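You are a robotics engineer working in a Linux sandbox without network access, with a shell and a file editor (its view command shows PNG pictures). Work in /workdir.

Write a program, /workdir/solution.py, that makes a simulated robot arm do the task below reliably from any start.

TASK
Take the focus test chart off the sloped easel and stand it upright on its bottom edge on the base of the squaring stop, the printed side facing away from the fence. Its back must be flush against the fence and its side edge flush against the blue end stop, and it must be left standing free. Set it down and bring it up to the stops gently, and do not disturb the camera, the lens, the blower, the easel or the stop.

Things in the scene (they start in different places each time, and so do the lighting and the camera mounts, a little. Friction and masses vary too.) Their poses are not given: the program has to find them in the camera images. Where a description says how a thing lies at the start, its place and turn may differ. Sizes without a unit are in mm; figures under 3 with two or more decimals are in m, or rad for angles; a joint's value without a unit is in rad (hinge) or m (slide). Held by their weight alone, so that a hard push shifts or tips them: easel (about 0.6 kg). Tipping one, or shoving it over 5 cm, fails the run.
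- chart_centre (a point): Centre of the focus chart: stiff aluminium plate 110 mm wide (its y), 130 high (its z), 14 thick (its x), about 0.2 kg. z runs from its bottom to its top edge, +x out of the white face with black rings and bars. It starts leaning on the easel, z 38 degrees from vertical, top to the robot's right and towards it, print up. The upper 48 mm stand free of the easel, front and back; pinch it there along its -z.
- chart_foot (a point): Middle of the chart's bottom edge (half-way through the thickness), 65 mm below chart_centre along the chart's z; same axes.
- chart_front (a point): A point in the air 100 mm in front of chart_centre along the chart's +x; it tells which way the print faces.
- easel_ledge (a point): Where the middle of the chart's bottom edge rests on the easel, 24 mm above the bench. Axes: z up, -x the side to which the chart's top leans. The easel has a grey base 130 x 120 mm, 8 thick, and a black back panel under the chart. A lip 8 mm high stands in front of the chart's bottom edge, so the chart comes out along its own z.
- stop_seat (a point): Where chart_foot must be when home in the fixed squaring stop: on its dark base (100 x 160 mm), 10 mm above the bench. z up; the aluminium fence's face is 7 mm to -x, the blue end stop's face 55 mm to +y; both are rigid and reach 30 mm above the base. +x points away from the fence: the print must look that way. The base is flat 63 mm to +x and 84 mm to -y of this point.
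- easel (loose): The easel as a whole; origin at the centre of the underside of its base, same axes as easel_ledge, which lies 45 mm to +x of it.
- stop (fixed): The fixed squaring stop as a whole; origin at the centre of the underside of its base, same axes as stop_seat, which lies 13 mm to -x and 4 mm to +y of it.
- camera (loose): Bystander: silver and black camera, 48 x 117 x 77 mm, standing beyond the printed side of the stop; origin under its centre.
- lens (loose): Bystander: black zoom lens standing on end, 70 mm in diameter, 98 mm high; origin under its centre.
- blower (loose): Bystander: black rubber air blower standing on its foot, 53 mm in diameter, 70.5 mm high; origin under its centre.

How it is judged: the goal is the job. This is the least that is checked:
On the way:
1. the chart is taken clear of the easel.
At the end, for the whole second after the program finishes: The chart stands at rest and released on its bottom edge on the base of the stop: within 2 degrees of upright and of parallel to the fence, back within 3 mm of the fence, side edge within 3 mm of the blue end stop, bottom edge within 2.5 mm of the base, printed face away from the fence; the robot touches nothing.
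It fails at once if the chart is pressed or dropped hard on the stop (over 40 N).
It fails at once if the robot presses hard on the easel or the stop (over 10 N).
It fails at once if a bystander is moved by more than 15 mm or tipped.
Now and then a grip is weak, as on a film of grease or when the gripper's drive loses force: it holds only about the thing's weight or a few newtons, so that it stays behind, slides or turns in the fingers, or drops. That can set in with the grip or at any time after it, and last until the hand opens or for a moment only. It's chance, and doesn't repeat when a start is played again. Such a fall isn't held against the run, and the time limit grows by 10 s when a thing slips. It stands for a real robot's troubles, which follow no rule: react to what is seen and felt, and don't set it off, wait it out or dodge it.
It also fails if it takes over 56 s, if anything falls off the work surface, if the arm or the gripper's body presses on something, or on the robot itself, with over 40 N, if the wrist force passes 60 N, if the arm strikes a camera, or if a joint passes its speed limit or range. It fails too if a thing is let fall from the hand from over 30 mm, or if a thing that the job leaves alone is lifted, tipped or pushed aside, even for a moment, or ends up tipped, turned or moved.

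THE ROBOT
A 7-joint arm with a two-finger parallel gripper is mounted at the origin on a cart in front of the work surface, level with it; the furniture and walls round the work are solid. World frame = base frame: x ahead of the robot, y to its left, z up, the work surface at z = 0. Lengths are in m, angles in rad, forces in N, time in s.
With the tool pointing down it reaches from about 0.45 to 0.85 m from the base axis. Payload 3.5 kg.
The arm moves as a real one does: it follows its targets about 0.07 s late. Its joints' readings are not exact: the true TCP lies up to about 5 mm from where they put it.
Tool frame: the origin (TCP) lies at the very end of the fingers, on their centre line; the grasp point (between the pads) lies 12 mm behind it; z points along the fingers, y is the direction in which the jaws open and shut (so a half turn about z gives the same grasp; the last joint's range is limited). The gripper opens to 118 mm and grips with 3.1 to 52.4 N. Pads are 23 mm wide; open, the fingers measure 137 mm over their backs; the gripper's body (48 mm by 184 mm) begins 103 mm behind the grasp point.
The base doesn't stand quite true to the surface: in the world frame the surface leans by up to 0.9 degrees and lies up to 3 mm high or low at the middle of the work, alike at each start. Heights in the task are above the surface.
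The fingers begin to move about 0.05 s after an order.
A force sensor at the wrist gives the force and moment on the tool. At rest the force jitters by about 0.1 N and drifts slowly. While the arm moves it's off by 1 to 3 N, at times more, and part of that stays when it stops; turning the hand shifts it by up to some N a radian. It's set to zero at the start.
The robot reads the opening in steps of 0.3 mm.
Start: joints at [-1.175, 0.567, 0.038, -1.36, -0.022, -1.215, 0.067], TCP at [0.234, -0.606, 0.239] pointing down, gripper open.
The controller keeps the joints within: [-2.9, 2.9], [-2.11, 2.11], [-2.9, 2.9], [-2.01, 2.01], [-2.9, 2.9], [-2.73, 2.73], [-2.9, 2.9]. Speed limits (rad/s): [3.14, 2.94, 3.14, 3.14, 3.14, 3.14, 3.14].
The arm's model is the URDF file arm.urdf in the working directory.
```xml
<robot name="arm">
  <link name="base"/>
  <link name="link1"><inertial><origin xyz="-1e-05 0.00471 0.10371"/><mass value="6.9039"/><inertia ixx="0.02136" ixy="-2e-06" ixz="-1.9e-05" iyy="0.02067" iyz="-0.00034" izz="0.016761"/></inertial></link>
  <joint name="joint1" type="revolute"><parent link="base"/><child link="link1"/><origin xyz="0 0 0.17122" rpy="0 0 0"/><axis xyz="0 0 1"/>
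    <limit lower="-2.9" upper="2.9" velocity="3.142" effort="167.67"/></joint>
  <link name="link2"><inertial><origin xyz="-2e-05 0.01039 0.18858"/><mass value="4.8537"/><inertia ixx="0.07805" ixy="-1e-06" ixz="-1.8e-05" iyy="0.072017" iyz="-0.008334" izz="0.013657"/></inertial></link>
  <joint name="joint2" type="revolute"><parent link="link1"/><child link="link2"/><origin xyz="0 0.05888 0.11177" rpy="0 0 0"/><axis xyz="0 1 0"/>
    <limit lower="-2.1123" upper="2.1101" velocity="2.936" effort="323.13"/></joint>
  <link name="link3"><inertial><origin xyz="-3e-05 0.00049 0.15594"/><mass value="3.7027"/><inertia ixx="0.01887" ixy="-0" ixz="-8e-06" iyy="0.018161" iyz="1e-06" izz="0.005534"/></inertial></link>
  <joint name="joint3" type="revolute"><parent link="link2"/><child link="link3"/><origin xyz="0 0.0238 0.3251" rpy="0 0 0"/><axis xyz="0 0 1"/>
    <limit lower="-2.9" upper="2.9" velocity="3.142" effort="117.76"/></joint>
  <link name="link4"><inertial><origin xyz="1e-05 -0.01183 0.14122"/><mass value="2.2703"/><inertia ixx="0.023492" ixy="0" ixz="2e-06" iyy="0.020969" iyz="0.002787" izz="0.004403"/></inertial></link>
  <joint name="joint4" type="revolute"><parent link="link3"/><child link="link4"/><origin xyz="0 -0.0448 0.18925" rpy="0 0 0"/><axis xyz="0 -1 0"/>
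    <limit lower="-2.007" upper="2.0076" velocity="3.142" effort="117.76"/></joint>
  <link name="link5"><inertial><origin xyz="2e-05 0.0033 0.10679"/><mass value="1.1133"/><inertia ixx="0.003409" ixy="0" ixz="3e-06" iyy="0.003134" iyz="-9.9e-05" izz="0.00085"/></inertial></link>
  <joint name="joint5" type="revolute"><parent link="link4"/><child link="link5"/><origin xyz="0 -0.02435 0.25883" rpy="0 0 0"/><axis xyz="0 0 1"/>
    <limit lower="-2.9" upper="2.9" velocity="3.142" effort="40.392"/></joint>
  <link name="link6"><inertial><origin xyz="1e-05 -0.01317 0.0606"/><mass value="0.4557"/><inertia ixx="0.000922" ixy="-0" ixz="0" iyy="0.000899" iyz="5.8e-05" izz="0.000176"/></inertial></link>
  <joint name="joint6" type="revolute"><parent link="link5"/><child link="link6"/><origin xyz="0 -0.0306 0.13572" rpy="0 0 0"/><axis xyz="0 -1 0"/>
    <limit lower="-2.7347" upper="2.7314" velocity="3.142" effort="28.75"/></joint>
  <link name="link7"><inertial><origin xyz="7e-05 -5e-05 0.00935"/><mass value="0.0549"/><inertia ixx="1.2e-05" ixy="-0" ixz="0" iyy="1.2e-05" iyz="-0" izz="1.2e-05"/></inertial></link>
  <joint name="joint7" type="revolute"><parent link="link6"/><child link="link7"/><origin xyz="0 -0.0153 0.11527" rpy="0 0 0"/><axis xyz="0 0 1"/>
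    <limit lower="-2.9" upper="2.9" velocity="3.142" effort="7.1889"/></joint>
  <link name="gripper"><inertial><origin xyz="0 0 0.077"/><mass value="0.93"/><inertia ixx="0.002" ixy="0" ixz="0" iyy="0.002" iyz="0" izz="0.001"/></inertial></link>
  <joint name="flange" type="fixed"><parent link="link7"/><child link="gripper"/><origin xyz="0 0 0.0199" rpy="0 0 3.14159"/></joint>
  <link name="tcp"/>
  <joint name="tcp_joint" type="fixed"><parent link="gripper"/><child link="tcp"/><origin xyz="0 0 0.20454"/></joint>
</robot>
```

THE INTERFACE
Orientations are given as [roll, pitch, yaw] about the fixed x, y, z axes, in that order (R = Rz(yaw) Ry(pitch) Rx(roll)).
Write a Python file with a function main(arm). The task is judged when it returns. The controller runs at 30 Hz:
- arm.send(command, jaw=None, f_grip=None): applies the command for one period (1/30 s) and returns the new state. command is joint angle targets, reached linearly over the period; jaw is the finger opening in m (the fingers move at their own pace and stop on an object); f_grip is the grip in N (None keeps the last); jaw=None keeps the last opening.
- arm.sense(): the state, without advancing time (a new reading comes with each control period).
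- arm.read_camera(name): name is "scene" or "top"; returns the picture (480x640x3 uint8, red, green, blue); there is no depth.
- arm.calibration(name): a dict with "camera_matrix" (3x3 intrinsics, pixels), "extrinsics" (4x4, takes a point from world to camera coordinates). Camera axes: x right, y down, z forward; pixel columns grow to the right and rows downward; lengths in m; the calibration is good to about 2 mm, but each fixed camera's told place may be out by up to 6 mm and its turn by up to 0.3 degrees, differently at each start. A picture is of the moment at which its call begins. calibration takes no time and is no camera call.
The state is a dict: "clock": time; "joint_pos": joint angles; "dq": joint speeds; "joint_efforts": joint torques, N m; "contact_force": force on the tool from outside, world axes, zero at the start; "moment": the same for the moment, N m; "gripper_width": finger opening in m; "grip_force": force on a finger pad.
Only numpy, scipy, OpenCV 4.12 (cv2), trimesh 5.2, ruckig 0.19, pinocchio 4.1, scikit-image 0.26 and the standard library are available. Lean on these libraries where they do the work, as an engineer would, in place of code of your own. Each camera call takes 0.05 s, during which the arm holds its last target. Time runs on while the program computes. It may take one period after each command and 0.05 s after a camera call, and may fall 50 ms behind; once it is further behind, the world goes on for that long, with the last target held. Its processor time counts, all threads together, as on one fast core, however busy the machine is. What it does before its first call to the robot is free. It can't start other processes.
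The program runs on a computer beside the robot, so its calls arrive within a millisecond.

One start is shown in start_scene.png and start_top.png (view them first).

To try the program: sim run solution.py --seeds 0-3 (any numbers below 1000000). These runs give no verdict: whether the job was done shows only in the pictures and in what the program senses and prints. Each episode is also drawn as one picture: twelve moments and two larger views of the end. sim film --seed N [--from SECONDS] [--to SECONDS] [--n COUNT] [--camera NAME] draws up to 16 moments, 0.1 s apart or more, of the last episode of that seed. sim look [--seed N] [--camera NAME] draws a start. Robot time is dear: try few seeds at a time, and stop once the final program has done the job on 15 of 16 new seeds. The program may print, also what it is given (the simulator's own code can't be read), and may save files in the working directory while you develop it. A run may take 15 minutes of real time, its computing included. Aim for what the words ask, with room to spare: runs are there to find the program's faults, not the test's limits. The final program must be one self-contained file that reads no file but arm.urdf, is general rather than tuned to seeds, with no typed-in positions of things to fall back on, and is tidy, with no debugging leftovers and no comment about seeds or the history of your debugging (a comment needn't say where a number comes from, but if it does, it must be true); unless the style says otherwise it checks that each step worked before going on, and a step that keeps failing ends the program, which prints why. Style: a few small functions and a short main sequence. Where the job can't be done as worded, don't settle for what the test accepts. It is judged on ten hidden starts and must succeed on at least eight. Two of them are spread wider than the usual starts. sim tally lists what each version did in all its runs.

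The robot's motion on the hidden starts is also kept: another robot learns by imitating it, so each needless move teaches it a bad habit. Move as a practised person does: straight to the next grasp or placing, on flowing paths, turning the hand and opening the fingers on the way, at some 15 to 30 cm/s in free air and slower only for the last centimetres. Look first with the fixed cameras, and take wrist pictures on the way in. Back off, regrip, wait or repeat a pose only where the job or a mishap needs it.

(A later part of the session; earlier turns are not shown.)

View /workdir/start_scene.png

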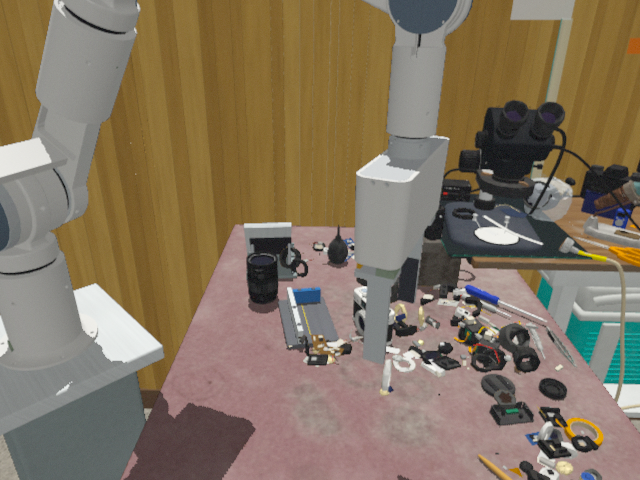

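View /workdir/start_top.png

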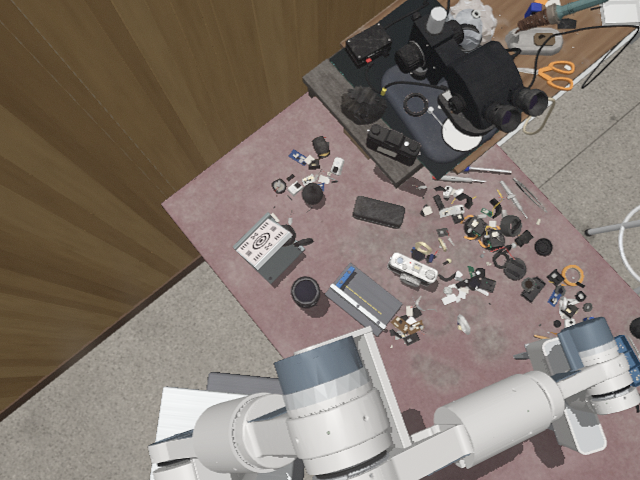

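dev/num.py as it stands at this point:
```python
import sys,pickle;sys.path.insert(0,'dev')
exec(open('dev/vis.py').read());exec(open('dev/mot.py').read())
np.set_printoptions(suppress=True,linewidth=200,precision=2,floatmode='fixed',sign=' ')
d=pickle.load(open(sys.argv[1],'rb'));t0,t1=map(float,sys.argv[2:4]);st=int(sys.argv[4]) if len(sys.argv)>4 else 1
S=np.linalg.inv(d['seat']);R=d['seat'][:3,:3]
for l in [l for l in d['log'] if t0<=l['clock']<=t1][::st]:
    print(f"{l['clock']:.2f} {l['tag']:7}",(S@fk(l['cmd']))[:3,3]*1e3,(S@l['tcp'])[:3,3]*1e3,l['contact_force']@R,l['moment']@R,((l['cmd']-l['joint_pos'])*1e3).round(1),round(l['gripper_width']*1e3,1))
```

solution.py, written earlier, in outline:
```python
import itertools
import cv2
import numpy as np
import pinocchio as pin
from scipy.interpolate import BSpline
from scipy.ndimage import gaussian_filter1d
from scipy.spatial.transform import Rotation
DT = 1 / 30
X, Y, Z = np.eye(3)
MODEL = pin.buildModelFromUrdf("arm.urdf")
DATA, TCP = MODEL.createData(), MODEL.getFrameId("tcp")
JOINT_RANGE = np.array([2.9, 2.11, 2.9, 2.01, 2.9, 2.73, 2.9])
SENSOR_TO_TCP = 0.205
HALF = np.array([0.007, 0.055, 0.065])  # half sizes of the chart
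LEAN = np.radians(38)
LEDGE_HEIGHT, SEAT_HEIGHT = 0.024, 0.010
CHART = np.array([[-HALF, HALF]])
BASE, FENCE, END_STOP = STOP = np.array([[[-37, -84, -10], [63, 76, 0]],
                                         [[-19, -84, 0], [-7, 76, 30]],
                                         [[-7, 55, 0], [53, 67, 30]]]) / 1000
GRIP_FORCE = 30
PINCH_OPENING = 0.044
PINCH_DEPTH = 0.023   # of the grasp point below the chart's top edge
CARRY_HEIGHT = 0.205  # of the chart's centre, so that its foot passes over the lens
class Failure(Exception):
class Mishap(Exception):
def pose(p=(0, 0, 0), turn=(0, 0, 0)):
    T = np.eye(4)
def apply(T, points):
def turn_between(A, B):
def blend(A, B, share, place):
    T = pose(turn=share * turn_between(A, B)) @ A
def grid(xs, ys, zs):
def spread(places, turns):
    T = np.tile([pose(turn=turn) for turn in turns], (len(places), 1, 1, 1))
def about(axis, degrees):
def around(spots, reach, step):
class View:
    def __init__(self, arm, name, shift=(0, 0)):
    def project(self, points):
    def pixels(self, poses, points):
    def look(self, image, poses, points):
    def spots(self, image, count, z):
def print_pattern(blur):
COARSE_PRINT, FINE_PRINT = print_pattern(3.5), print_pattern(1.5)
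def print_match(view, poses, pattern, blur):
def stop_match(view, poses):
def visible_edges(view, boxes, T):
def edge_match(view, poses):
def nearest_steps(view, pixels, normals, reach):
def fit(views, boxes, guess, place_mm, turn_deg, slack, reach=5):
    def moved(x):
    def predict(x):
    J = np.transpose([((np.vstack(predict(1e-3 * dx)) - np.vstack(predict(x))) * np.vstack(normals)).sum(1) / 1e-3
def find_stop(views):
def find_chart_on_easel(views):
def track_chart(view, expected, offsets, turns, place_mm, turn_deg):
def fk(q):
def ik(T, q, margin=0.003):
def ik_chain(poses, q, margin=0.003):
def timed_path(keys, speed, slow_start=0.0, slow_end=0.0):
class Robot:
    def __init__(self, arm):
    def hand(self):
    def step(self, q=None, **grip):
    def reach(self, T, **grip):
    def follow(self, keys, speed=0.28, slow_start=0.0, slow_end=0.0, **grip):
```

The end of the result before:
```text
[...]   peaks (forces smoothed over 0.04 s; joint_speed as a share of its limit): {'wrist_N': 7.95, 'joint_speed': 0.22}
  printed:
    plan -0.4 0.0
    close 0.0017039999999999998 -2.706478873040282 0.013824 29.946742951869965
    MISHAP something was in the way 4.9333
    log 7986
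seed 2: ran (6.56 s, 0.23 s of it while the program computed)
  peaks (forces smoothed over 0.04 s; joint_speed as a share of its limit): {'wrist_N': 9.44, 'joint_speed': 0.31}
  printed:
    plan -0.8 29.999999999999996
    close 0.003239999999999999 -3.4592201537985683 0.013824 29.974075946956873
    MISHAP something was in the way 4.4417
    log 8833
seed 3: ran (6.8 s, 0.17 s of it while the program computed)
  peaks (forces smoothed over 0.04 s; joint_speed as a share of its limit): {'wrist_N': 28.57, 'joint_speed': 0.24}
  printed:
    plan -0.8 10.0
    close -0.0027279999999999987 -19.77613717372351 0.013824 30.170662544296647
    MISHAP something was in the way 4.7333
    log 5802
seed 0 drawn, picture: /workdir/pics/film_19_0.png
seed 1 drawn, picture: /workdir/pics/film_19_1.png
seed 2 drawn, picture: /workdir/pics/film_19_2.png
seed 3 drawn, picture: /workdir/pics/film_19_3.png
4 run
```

```bash
cd /workdir; cat > dev/num.py <<'E'
import sys,pickle;sys.path.insert(0,'.')
from solution import *
np.set_printoptions(suppress=True,linewidth=200,precision=2,floatmode='fixed',sign=' ')
d=pickle.load(open(f'data/r{sys.argv[1]}.pk','rb'));t0,t1=map(float,sys.argv[2:4]);st=int(sys.argv[4]) if len(sys.argv)>4 else 1
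L=[l for l in d['log'] if t0<=l['clock']<=t1][::st]
F=fk(L[0]['cmd']) if len(sys.argv)>5 else d['seat']
S=np.linalg.inv(F);R=F[:3,:3]
for l in L:
    print(f"{l['clock']:.2f} {l['tag'][:9]:9}",(S@fk(l['cmd']))[:3,3]*1e3,(S@l['tcp'])[:3,3]*1e3,l['contact_force']@R,l['moment']@R,round(l['gripper_width']*1e3,1),round(l['grip_force'],1))
E
python3 dev/num.py 5802 3.8 4.9 1 h;echo; python3 dev/num.py 8833 3.4 4.5 1 h; echo; python3 dev/num.py 8118 4.1 5.5 1 h
```

```bash
cd /workdir; sim film --seed 3 --from 3.4 --to 5 --n 4
```

```text
3.80 close_on  [ 0.00  0.00  0.00] [ 0.06 -0.11 -0.18] [-0.20  0.48 -0.12] [-0.48  0.10  0.01] 33.5 0.0
3.83 close_on  [ 0.00  0.00  0.00] [ 0.06 -0.11 -0.18] [-0.24  0.49 -0.06] [-0.48  0.09  0.01] 32.5 0.0
3.87 close_on  [ 0.00  0.00  0.00] [ 0.06 -0.11 -0.18] [-0.52  0.46 -0.22] [-0.46  0.10 -0.00] 31.5 0.0
3.90 close_on  [ 0.00  0.00  0.00] [ 0.09 -0.11 -0.19] [-0.28  0.40 -0.20] [-0.46  0.10  0.02] 30.5 0.0
3.93 close_on  [ 0.00  0.00  0.00] [ 0.09 -0.11 -0.18] [-0.29  0.36 -0.10] [-0.47  0.10 -0.00] 29.4 0.0
3.97 close_on  [ 0.00  0.00  0.00] [ 0.09 -0.09 -0.18] [-0.46  0.41  0.07] [-0.47  0.10  0.01] 28.4 0.0
4.00 close_on  [ 0.00  0.00  0.00] [ 0.08 -0.12 -0.17] [-0.38  0.37 -0.05] [-0.47  0.09  0.00] 27.4 0.0
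4.03 close_on  [ 0.00  0.00  0.00] [ 0.10 -0.09 -0.18] [-0.22  0.54 -0.14] [-0.45  0.10  0.00] 26.4 0.0
4.07 close_on  [ 0.00  0.00  0.00] [ 0.08 -0.09 -0.16] [-0.18  0.49 -0.07] [-0.47  0.10  0.00] 25.3 0.0
4.10 close_on  [ 0.00  0.00  0.00] [ 0.08 -0.07 -0.18] [-0.51  0.48 -0.08] [-0.47  0.10 -0.01] 24.3 0.0
4.13 close_on  [ 0.00  0.00  0.00] [ 0.09 -0.09 -0.20] [-0.27  0.47 -0.13] [-0.47  0.10  0.00] 23.3 0.0
4.17 close_on  [ 0.00  0.00  0.00] [ 0.09 -0.08 -0.19] [-0.39  0.41 -0.19] [-0.46  0.10 -0.00] 22.5 0.0
4.20 close_on  [ 0.00  0.00  0.00] [ 0.08 -0.09 -0.17] [-0.16  0.45 -0.19] [-0.47  0.09  0.01] 21.5 0.0
4.23 close_on  [ 0.00  0.00  0.00] [ 0.12 -0.10 -0.19] [-0.40  0.44 -0.25] [-0.47  0.10  0.01] 20.5 0.0
4.27 close_on  [ 0.00  0.00  0.00] [ 0.14 -0.38 -0.14] [-2.25 -6.17 -2.90] [ 0.93 -0.44  0.03] 19.5 3.1
4.30 close_on  [-0.00 -1.71  0.00] [ 0.16 -0.80 -0.12] [ -5.58 -11.51  -8.38] [ 2.16 -1.15  0.02] 18.4 5.8
4.33 close_on  [-0.00 -2.21 -0.00] [ 0.20 -1.18 -0.04] [ -2.35 -10.17 -11.81] [ 2.18 -0.37  0.05] 17.7 6.0
4.37 close_on  [-0.00 -2.71 -0.00] [ 0.19 -1.73  0.31] [  0.46 -11.32 -11.92] [ 2.22  0.18  0.07] 16.6 6.0
4.40 close_on  [-0.00 -2.73  0.00] [ 0.10 -2.17  0.60] [  1.62 -11.82 -12.36] [ 2.29  0.43  0.07] 15.9 6.1
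4.43 close_on  [-0.00 -2.73  0.00] [-0.02 -2.47  0.84] [  1.86 -11.61 -12.36] [ 2.27  0.57  0.06] 15.1 6.1
4.47 close_on  [-0.00 -2.73  0.00] [-0.01 -2.95  0.89] [ -0.86 -17.64 -22.31] [ 3.60 -0.10  0.10] 14.1 21.7
4.50 close_on  [-0.00 -2.73  0.00] [-0.02 -2.97  0.88] [ -0.42 -15.85 -23.73] [ 3.58  0.08  0.11] 13.8 30.2
4.53 close_on  [-0.00 -2.73  0.00] [-0.03 -2.97  0.89] [ -0.66 -15.99 -24.09] [ 3.59  0.02  0.11] 13.8 30.2
4.57 close_on  [-0.00 -2.73  0.00] [-0.04 -2.96  0.90] [ -0.62 -16.15 -24.01] [ 3.56  0.03  0.10] 13.8 30.2
4.60 main      [-0.02 -2.73 -0.14] [-0.03 -2.98  0.90] [ -0.26 -15.83 -24.13] [ 3.54  0.04  0.09] 13.8 30.2
4.63 main      [-0.10 -2.74 -0.58] [-0.02 -2.99  0.89] [ -0.50 -15.72 -23.89] [ 3.53  0.04  0.10] 13.8 30.2
4.67 main      [-0.26 -2.78 -1.54] [-0.04 -3.00  0.88] [ -0.35 -15.39 -22.95] [ 3.42  0.05  0.08] 13.8 30.2
4.70 main      [-0.50 -2.86 -2.99] [-0.02 -3.02  0.84] [  0.84  -8.81 -10.70] [ 2.01  0.33  0.06] 13.8 30.1
4.73 main      [-0.02 -3.02  0.84] [-0.11 -3.22  0.73] [-0.45 -2.48  1.63] [ 0.52  0.11  0.06] 13.8 30.1
4.77 main      [-0.02 -3.02  0.84] [-0.05 -3.15  0.61] [-0.43 -1.39 -4.31] [ 0.35  0.01 -0.01] 13.8 30.0
4.80 main      [-0.02 -3.02  0.84] [-0.08 -3.04  0.66] [-0.62 -2.26 -9.89] [ 0.54 -0.06 -0.00] 13.8 30.1
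4.83 main      [-0.02 -3.02  0.84] [-0.04 -2.95  0.68] [ -1.18  -2.84 -13.46] [ 0.68 -0.16 -0.02] 13.8 30.1
4.87 main      [-0.02 -3.02  0.84] [-0.09 -2.96  0.74] [ -1.51  -3.31 -11.55] [ 0.74 -0.15  0.01] 13.8 30.1
4.90 main      [-0.02 -3.02  0.84] [-0.07 -2.99  0.71] [ -3.13  -2.63 -13.05] [ 0.63 -0.51  0.01] 13.8 30.1

3.41 close_on  [-0.00  0.00  0.00] [ 0.17 -0.05 -0.35] [ 0.31 -0.12 -0.13] [-0.47  0.30  0.01] 35.3 0.0
3.44 close_on  [-0.00  0.00  0.00] [ 0.18 -0.02 -0.36] [ 0.43 -0.18 -0.34] [-0.47  0.30 -0.01] 34.3 0.0
3.48 close_on  [-0.00  0.00  0.00] [ 0.19 -0.03 -0.36] [ 0.38 -0.08 -0.40] [-0.47  0.30 -0.00] 33.5 0.0
3.51 close_on  [-0.00  0.00  0.00] [ 0.17 -0.05 -0.35] [ 0.43 -0.17 -0.33] [-0.47  0.30  0.01] 32.5 0.0
3.54 close_on  [-0.00  0.00  0.00] [ 0.20 -0.02 -0.36] [ 0.51 -0.05 -0.33] [-0.48  0.31 -0.01] 31.5 0.0
3.58 close_on  [-0.00  0.00  0.00] [ 0.19 -0.04 -0.35] [ 0.37 -0.12 -0.32] [-0.46  0.31 -0.02] 30.5 0.0
3.61 close_on  [-0.00  0.00  0.00] [ 0.20 -0.02 -0.36] [ 0.40  0.02 -0.46] [-0.47  0.30 -0.01] 29.4 0.0
3.64 close_on  [-0.00  0.00  0.00] [ 0.19 -0.02 -0.35] [ 0.37 -0.17 -0.31] [-0.48  0.31 -0.01] 28.4 0.0
3.67 close_on  [-0.00  0.00  0.00] [ 0.18 -0.03 -0.34] [ 0.43 -0.00 -0.44] [-0.46  0.30  0.00] 27.4 0.0
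3.71 close_on  [-0.00  0.00  0.00] [ 0.20 -0.02 -0.36] [ 0.17 -0.09 -0.29] [-0.46  0.30 -0.01] 26.4 0.0
3.74 close_on  [-0.00  0.00  0.00] [ 0.20 -0.02 -0.35] [ 0.60 -0.11 -0.25] [-0.45  0.30 -0.01] 25.3 0.0
3.77 close_on  [-0.00  0.00  0.00] [ 0.23 -0.01 -0.37] [ 0.36 -0.00 -0.33] [-0.47  0.30  0.01] 24.3 0.0
3.81 close_on  [-0.00  0.00  0.00] [ 0.22 -0.00 -0.36] [ 0.44 -0.01 -0.15] [-0.47  0.31  0.00] 23.3 0.0
3.84 close_on  [-0.00  0.00  0.00] [ 0.21 -0.02 -0.37] [ 0.29 -0.07 -0.29] [-0.47  0.30 -0.01] 22.5 0.0
3.88 close_on  [-0.00  0.00  0.00] [ 0.20 -0.01 -0.36] [ 0.41 -0.06 -0.29] [-0.47  0.31 -0.01] 21.5 0.0
3.91 close_on  [-0.00  0.00  0.00] [ 0.25  0.03 -0.35] [ 0.02  0.76 -0.91] [-0.64  0.19 -0.00] 20.5 0.4
3.94 close_on  [-0.00  1.72 -0.00] [ 0.22  0.04 -0.35] [ 0.11  0.17 -0.91] [-0.62  0.23 -0.01] 19.5 0.4
3.98 close_on  [-0.00  2.22 -0.00] [ 0.03  0.32 -0.25] [ 0.75  0.07 -1.08] [-0.59  0.41 -0.01] 18.4 0.4
4.01 close_on  [-0.00  2.72 -0.00] [-0.34  1.01  0.03] [ 0.65  0.16 -0.54] [-0.62  0.36 -0.01] 17.4 0.4
4.04 close_on  [-0.00  3.22 -0.00] [-0.65  1.74  0.39] [ 1.14  0.49 -0.76] [-0.65  0.37 -0.01] 16.4 0.4
4.08 close_on  [-0.00  3.24 -0.00] [-0.91  2.47  0.75] [ 0.98  0.49 -0.69] [-0.64  0.36  0.00] 15.4 0.4
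4.11 close_on  [-0.00  3.24 -0.00] [-1.02  2.93  0.99] [ 0.32  0.69 -0.91] [-0.64  0.35 -0.02] 14.3 0.4
4.14 close_on  [-0.00  3.24 -0.00] [-1.04  3.07  1.05] [-1.72 -1.65 -7.24] [ 0.22 -0.18 -0.05] 13.8 30.0
4.17 close_on  [-0.00  3.24 -0.00] [-1.05  3.07  1.08] [-3.02 -1.87 -8.90] [ 0.23 -0.40 -0.04] 13.8 30.0
4.21 close_on  [-0.00  3.24 -0.00] [-1.04  3.06  1.07] [-3.16 -1.90 -9.06] [ 0.21 -0.40 -0.04] 13.8 30.0
4.24 close_on  [-0.00  3.24 -0.00] [-1.05  3.08  1.08] [-2.94 -1.78 -9.17] [ 0.23 -0.41 -0.05] 13.8 30.0
4.28 main      [-0.07  3.24 -0.13] [-1.04  3.09  1.07] [-2.99 -1.86 -9.13] [ 0.23 -0.39 -0.04] 13.8 30.0
4.31 main      [-0.29  3.23 -0.51] [-1.03  3.09  1.06] [-2.99 -1.84 -9.20] [ 0.20 -0.40 -0.05] 13.8 30.0
4.34 main      [-0.77  3.19 -1.36] [-1.01  3.08  1.05] [-3.34 -2.13 -6.72] [ 0.24 -0.49 -0.05] 13.8 30.0
4.38 main      [-1.50  3.11 -2.63] [-0.98  3.13  1.02] [-2.92 -2.71 -2.86] [ 0.35 -0.43 -0.10] 13.8 30.0
4.41 main      [-2.39  2.95 -4.19] [-0.95  3.32  0.94] [-0.04 -3.32  1.11] [ 0.55  0.15 -0.17] 13.8 30.0
4.44 main      [-0.95  3.32  0.94] [-1.00  3.32  0.48] [ 0.63 -1.04  1.78] [-0.16  0.36 -0.07] 13.8 29.9
4.47 main      [-0.95  3.32  0.94] [-1.10  3.32  0.37] [ 0.00  0.07 -1.42] [-0.50  0.38 -0.02] 13.8 29.9

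4.10 close_on  [ 0.00  0.00  0.00] [-0.00 -0.18 -0.06] [-1.51  0.61 -0.97] [-0.47 -0.05 -0.02] 31.5 0.0
4.13 close_on  [ 0.00  0.00  0.00] [ 0.01 -0.17 -0.08] [-1.32  0.47 -1.17] [-0.48 -0.05 -0.01] 30.5 0.0
4.17 close_on  [ 0.00  0.00  0.00] [-0.00 -0.17 -0.07] [-1.64  0.60 -0.93] [-0.47 -0.05 -0.02] 29.4 0.0
4.20 close_on  [ 0.00  0.00  0.00] [-0.00 -0.15 -0.07] [-1.57  0.40 -0.92] [-0.47 -0.05 -0.02] 28.4 0.0
4.23 close_on  [ 0.00  0.00  0.00] [-0.01 -0.17 -0.06] [-1.39  0.52 -0.84] [-0.46 -0.06 -0.01] 27.4 0.0
4.27 close_on  [ 0.00  0.00  0.00] [ 0.01 -0.19 -0.06] [-1.53  0.46 -0.85] [-0.47 -0.05 -0.01] 26.4 0.0
4.30 close_on  [ 0.00  0.00  0.00] [ 0.02 -0.15 -0.08] [-1.53  0.41 -0.91] [-0.48 -0.04 -0.02] 25.3 0.0
4.33 close_on  [ 0.00  0.00  0.00] [-0.02 -0.18 -0.05] [-1.54  0.47 -0.91] [-0.48 -0.05 -0.01] 24.3 0.0
4.37 close_on  [ 0.00  0.00  0.00] [-0.00 -0.15 -0.06] [-1.50  0.44 -0.80] [-0.47 -0.05 -0.00] 23.3 0.0
4.40 close_on  [ 0.00  0.00  0.00] [-0.02 -0.16 -0.04] [-1.66  0.38 -1.03] [-0.49 -0.05 -0.02] 22.5 0.0
4.43 close_on  [ 0.00  0.00  0.00] [-0.02 -0.17 -0.05] [-1.62  0.38 -0.84] [-0.47 -0.05 -0.01] 21.5 0.0
4.47 close_on  [ 0.00  0.00  0.00] [-0.01 -0.17 -0.07] [-1.60  0.63 -0.75] [-0.47 -0.04 -0.02] 20.5 0.0
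4.50 close_on  [ 0.00  0.00  0.00] [ 0.02 -0.16 -0.07] [-1.43  0.36 -0.87] [-0.50 -0.05  0.02] 19.5 0.1
4.53 close_on  [ 0.00  0.00  0.00] [ 0.01 -0.14 -0.07] [-1.67  1.65 -1.65] [-0.70 -0.07  0.00] 18.4 0.5
4.57 close_on  [-0.00  1.70  0.00] [-0.01 -0.16 -0.07] [-1.42  1.38 -1.81] [-0.66 -0.04 -0.01] 17.4 0.5
4.60 close_on  [-0.00  2.20 -0.00] [-0.03 -0.04  0.02] [-1.17  0.97 -1.98] [-0.66  0.01 -0.00] 16.4 0.5
4.63 close_on  [ 0.00  2.22 -0.00] [-0.17  0.20  0.34] [-1.16  1.25 -1.99] [-0.68  0.01 -0.01] 15.4 0.5
4.67 close_on  [ 0.00  2.22 -0.00] [-0.34  0.52  0.69] [-1.12  2.04 -1.94] [-0.71  0.01  0.00] 14.3 0.5
4.70 close_on  [ 0.00  2.22 -0.00] [-0.44  0.73  0.91] [-0.72 -0.17 -7.28] [-0.23  0.20  0.00] 13.8 30.0
4.73 close_on  [ 0.00  2.22 -0.00] [-0.41  0.87  0.91] [-0.90 -0.43 -7.60] [-0.05 -0.00 -0.00] 13.8 30.0
4.77 close_on  [ 0.00  2.22 -0.00] [-0.44  0.93  0.89] [-0.68 -0.36 -5.25] [-0.03  0.10  0.02] 13.8 30.0
4.80 close_on  [ 0.00  2.22 -0.00] [-0.48  0.92  0.91] [-0.03 -0.53 -5.83] [-0.05  0.22  0.03] 13.8 30.0
4.83 main      [ 0.00  2.21 -0.15] [-0.47  0.94  0.90] [-0.15 -0.52 -5.82] [-0.05  0.22  0.04] 13.8 30.0
4.87 main      [ 0.01  2.20 -0.59] [-0.45  0.97  0.87] [-0.97 -0.73 -1.66] [ 0.04  0.03  0.04] 13.8 30.0
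4.90 main      [ 0.03  2.17 -1.56] [-0.46  1.07  0.83] [-1.29 -1.53  1.06] [ 0.15 -0.10  0.04] 13.8 30.0
4.93 main      [ 0.06  2.08 -3.03] [-0.49  1.36  0.68] [-1.40 -2.36  0.72] [ 0.37 -0.09  0.00] 13.8 30.0
4.97 main      [ 0.10  1.93 -4.82] [-0.38  1.80  0.39] [-2.46 -2.55  0.22] [ 0.49 -0.33 -0.03] 13.8 30.0
5.00 main      [ 0.14  1.71 -6.80] [ 0.04  2.40 -0.17] [-1.42 -1.54  2.05] [ 0.26 -0.18 -0.02] 13.8 30.0
5.03 main      [ 0.19  1.40 -8.93] [ 0.13  3.35 -1.41] [-0.57  0.57  2.08] [-0.31  0.06 -0.03] 13.8 30.0
5.07 main      [  0.25   0.98 -11.40] [-0.11  4.10 -3.27] [-0.66  1.79  2.07] [-0.48  0.02 -0.03] 13.8 30.0
5.10 main      [  0.33   0.36 -14.41] [-0.58  4.19 -5.57] [-1.90  1.61  2.06] [-0.55 -0.02 -0.05] 13.8 30.0
5.13 main      [  0.41  -0.51 -18.11] [-0.99  3.97 -8.39] [-1.94  3.17  1.71] [-0.86 -0.03 -0.01] 13.8 30.0
5.17 main      [  0.51  -1.72 -22.52] [ -1.43   3.55 -11.71] [-1.16  3.64  1.03] [-0.86 -0.01 -0.03] 13.8 30.0
5.20 main      [  0.60  -3.31 -27.63] [ -2.08   2.76 -15.57] [-0.73  3.13  1.66] [-0.86 -0.01 -0.02] 13.8 30.0
5.23 main      [  0.67  -5.33 -33.42] [ -2.93   1.70 -20.01] [-0.57  2.55  1.23] [-0.85 -0.03 -0.03] 13.8 30.0
5.27 main      [  0.70  -7.82 -39.85] [ -3.61   0.33 -25.07] [-0.60  2.81  1.20] [-0.86 -0.06 -0.03] 13.8 30.0
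5.30 main      [  0.69 -10.83 -46.91] [ -3.71  -1.50 -30.82] [-0.66  2.73  2.10] [-0.87 -0.06 -0.02] 13.8 30.0
5.33 main      [  0.61 -14.37 -54.49] [ -3.59  -3.79 -37.18] [-1.21  2.73  1.78] [-0.88 -0.05 -0.02] 13.8 30.0
5.37 main      [  0.48 -18.36 -62.40] [ -3.37  -6.54 -44.18] [-1.40  2.38  1.18] [-0.85 -0.03 -0.02] 13.8 30.0
5.40 main      [  0.36 -22.17 -70.01] [ -3.25  -9.84 -51.64] [-2.30  2.90  2.90] [-0.87 -0.04 -0.01] 13.8 30.0
5.43 main      [ -3.25  -9.84 -51.64] [ -2.86 -13.28 -59.64] [-2.29  1.54 -2.16] [-0.81 -0.20  0.06] 13.8 30.0
5.47 main      [ -3.25  -9.84 -51.64] [ -1.84 -16.23 -63.69] [-1.52 -2.66 -6.67] [-0.33  0.07 -0.02] 13.8 30.0
5.50 main      [ -3.25  -9.84 -51.64] [ -1.64 -16.62 -62.24] [-1.08  0.41 -1.32] [-0.57  0.04 -0.01] 13.8 30.0
```

```text
picture: /workdir/pics/part_0_3.png
```

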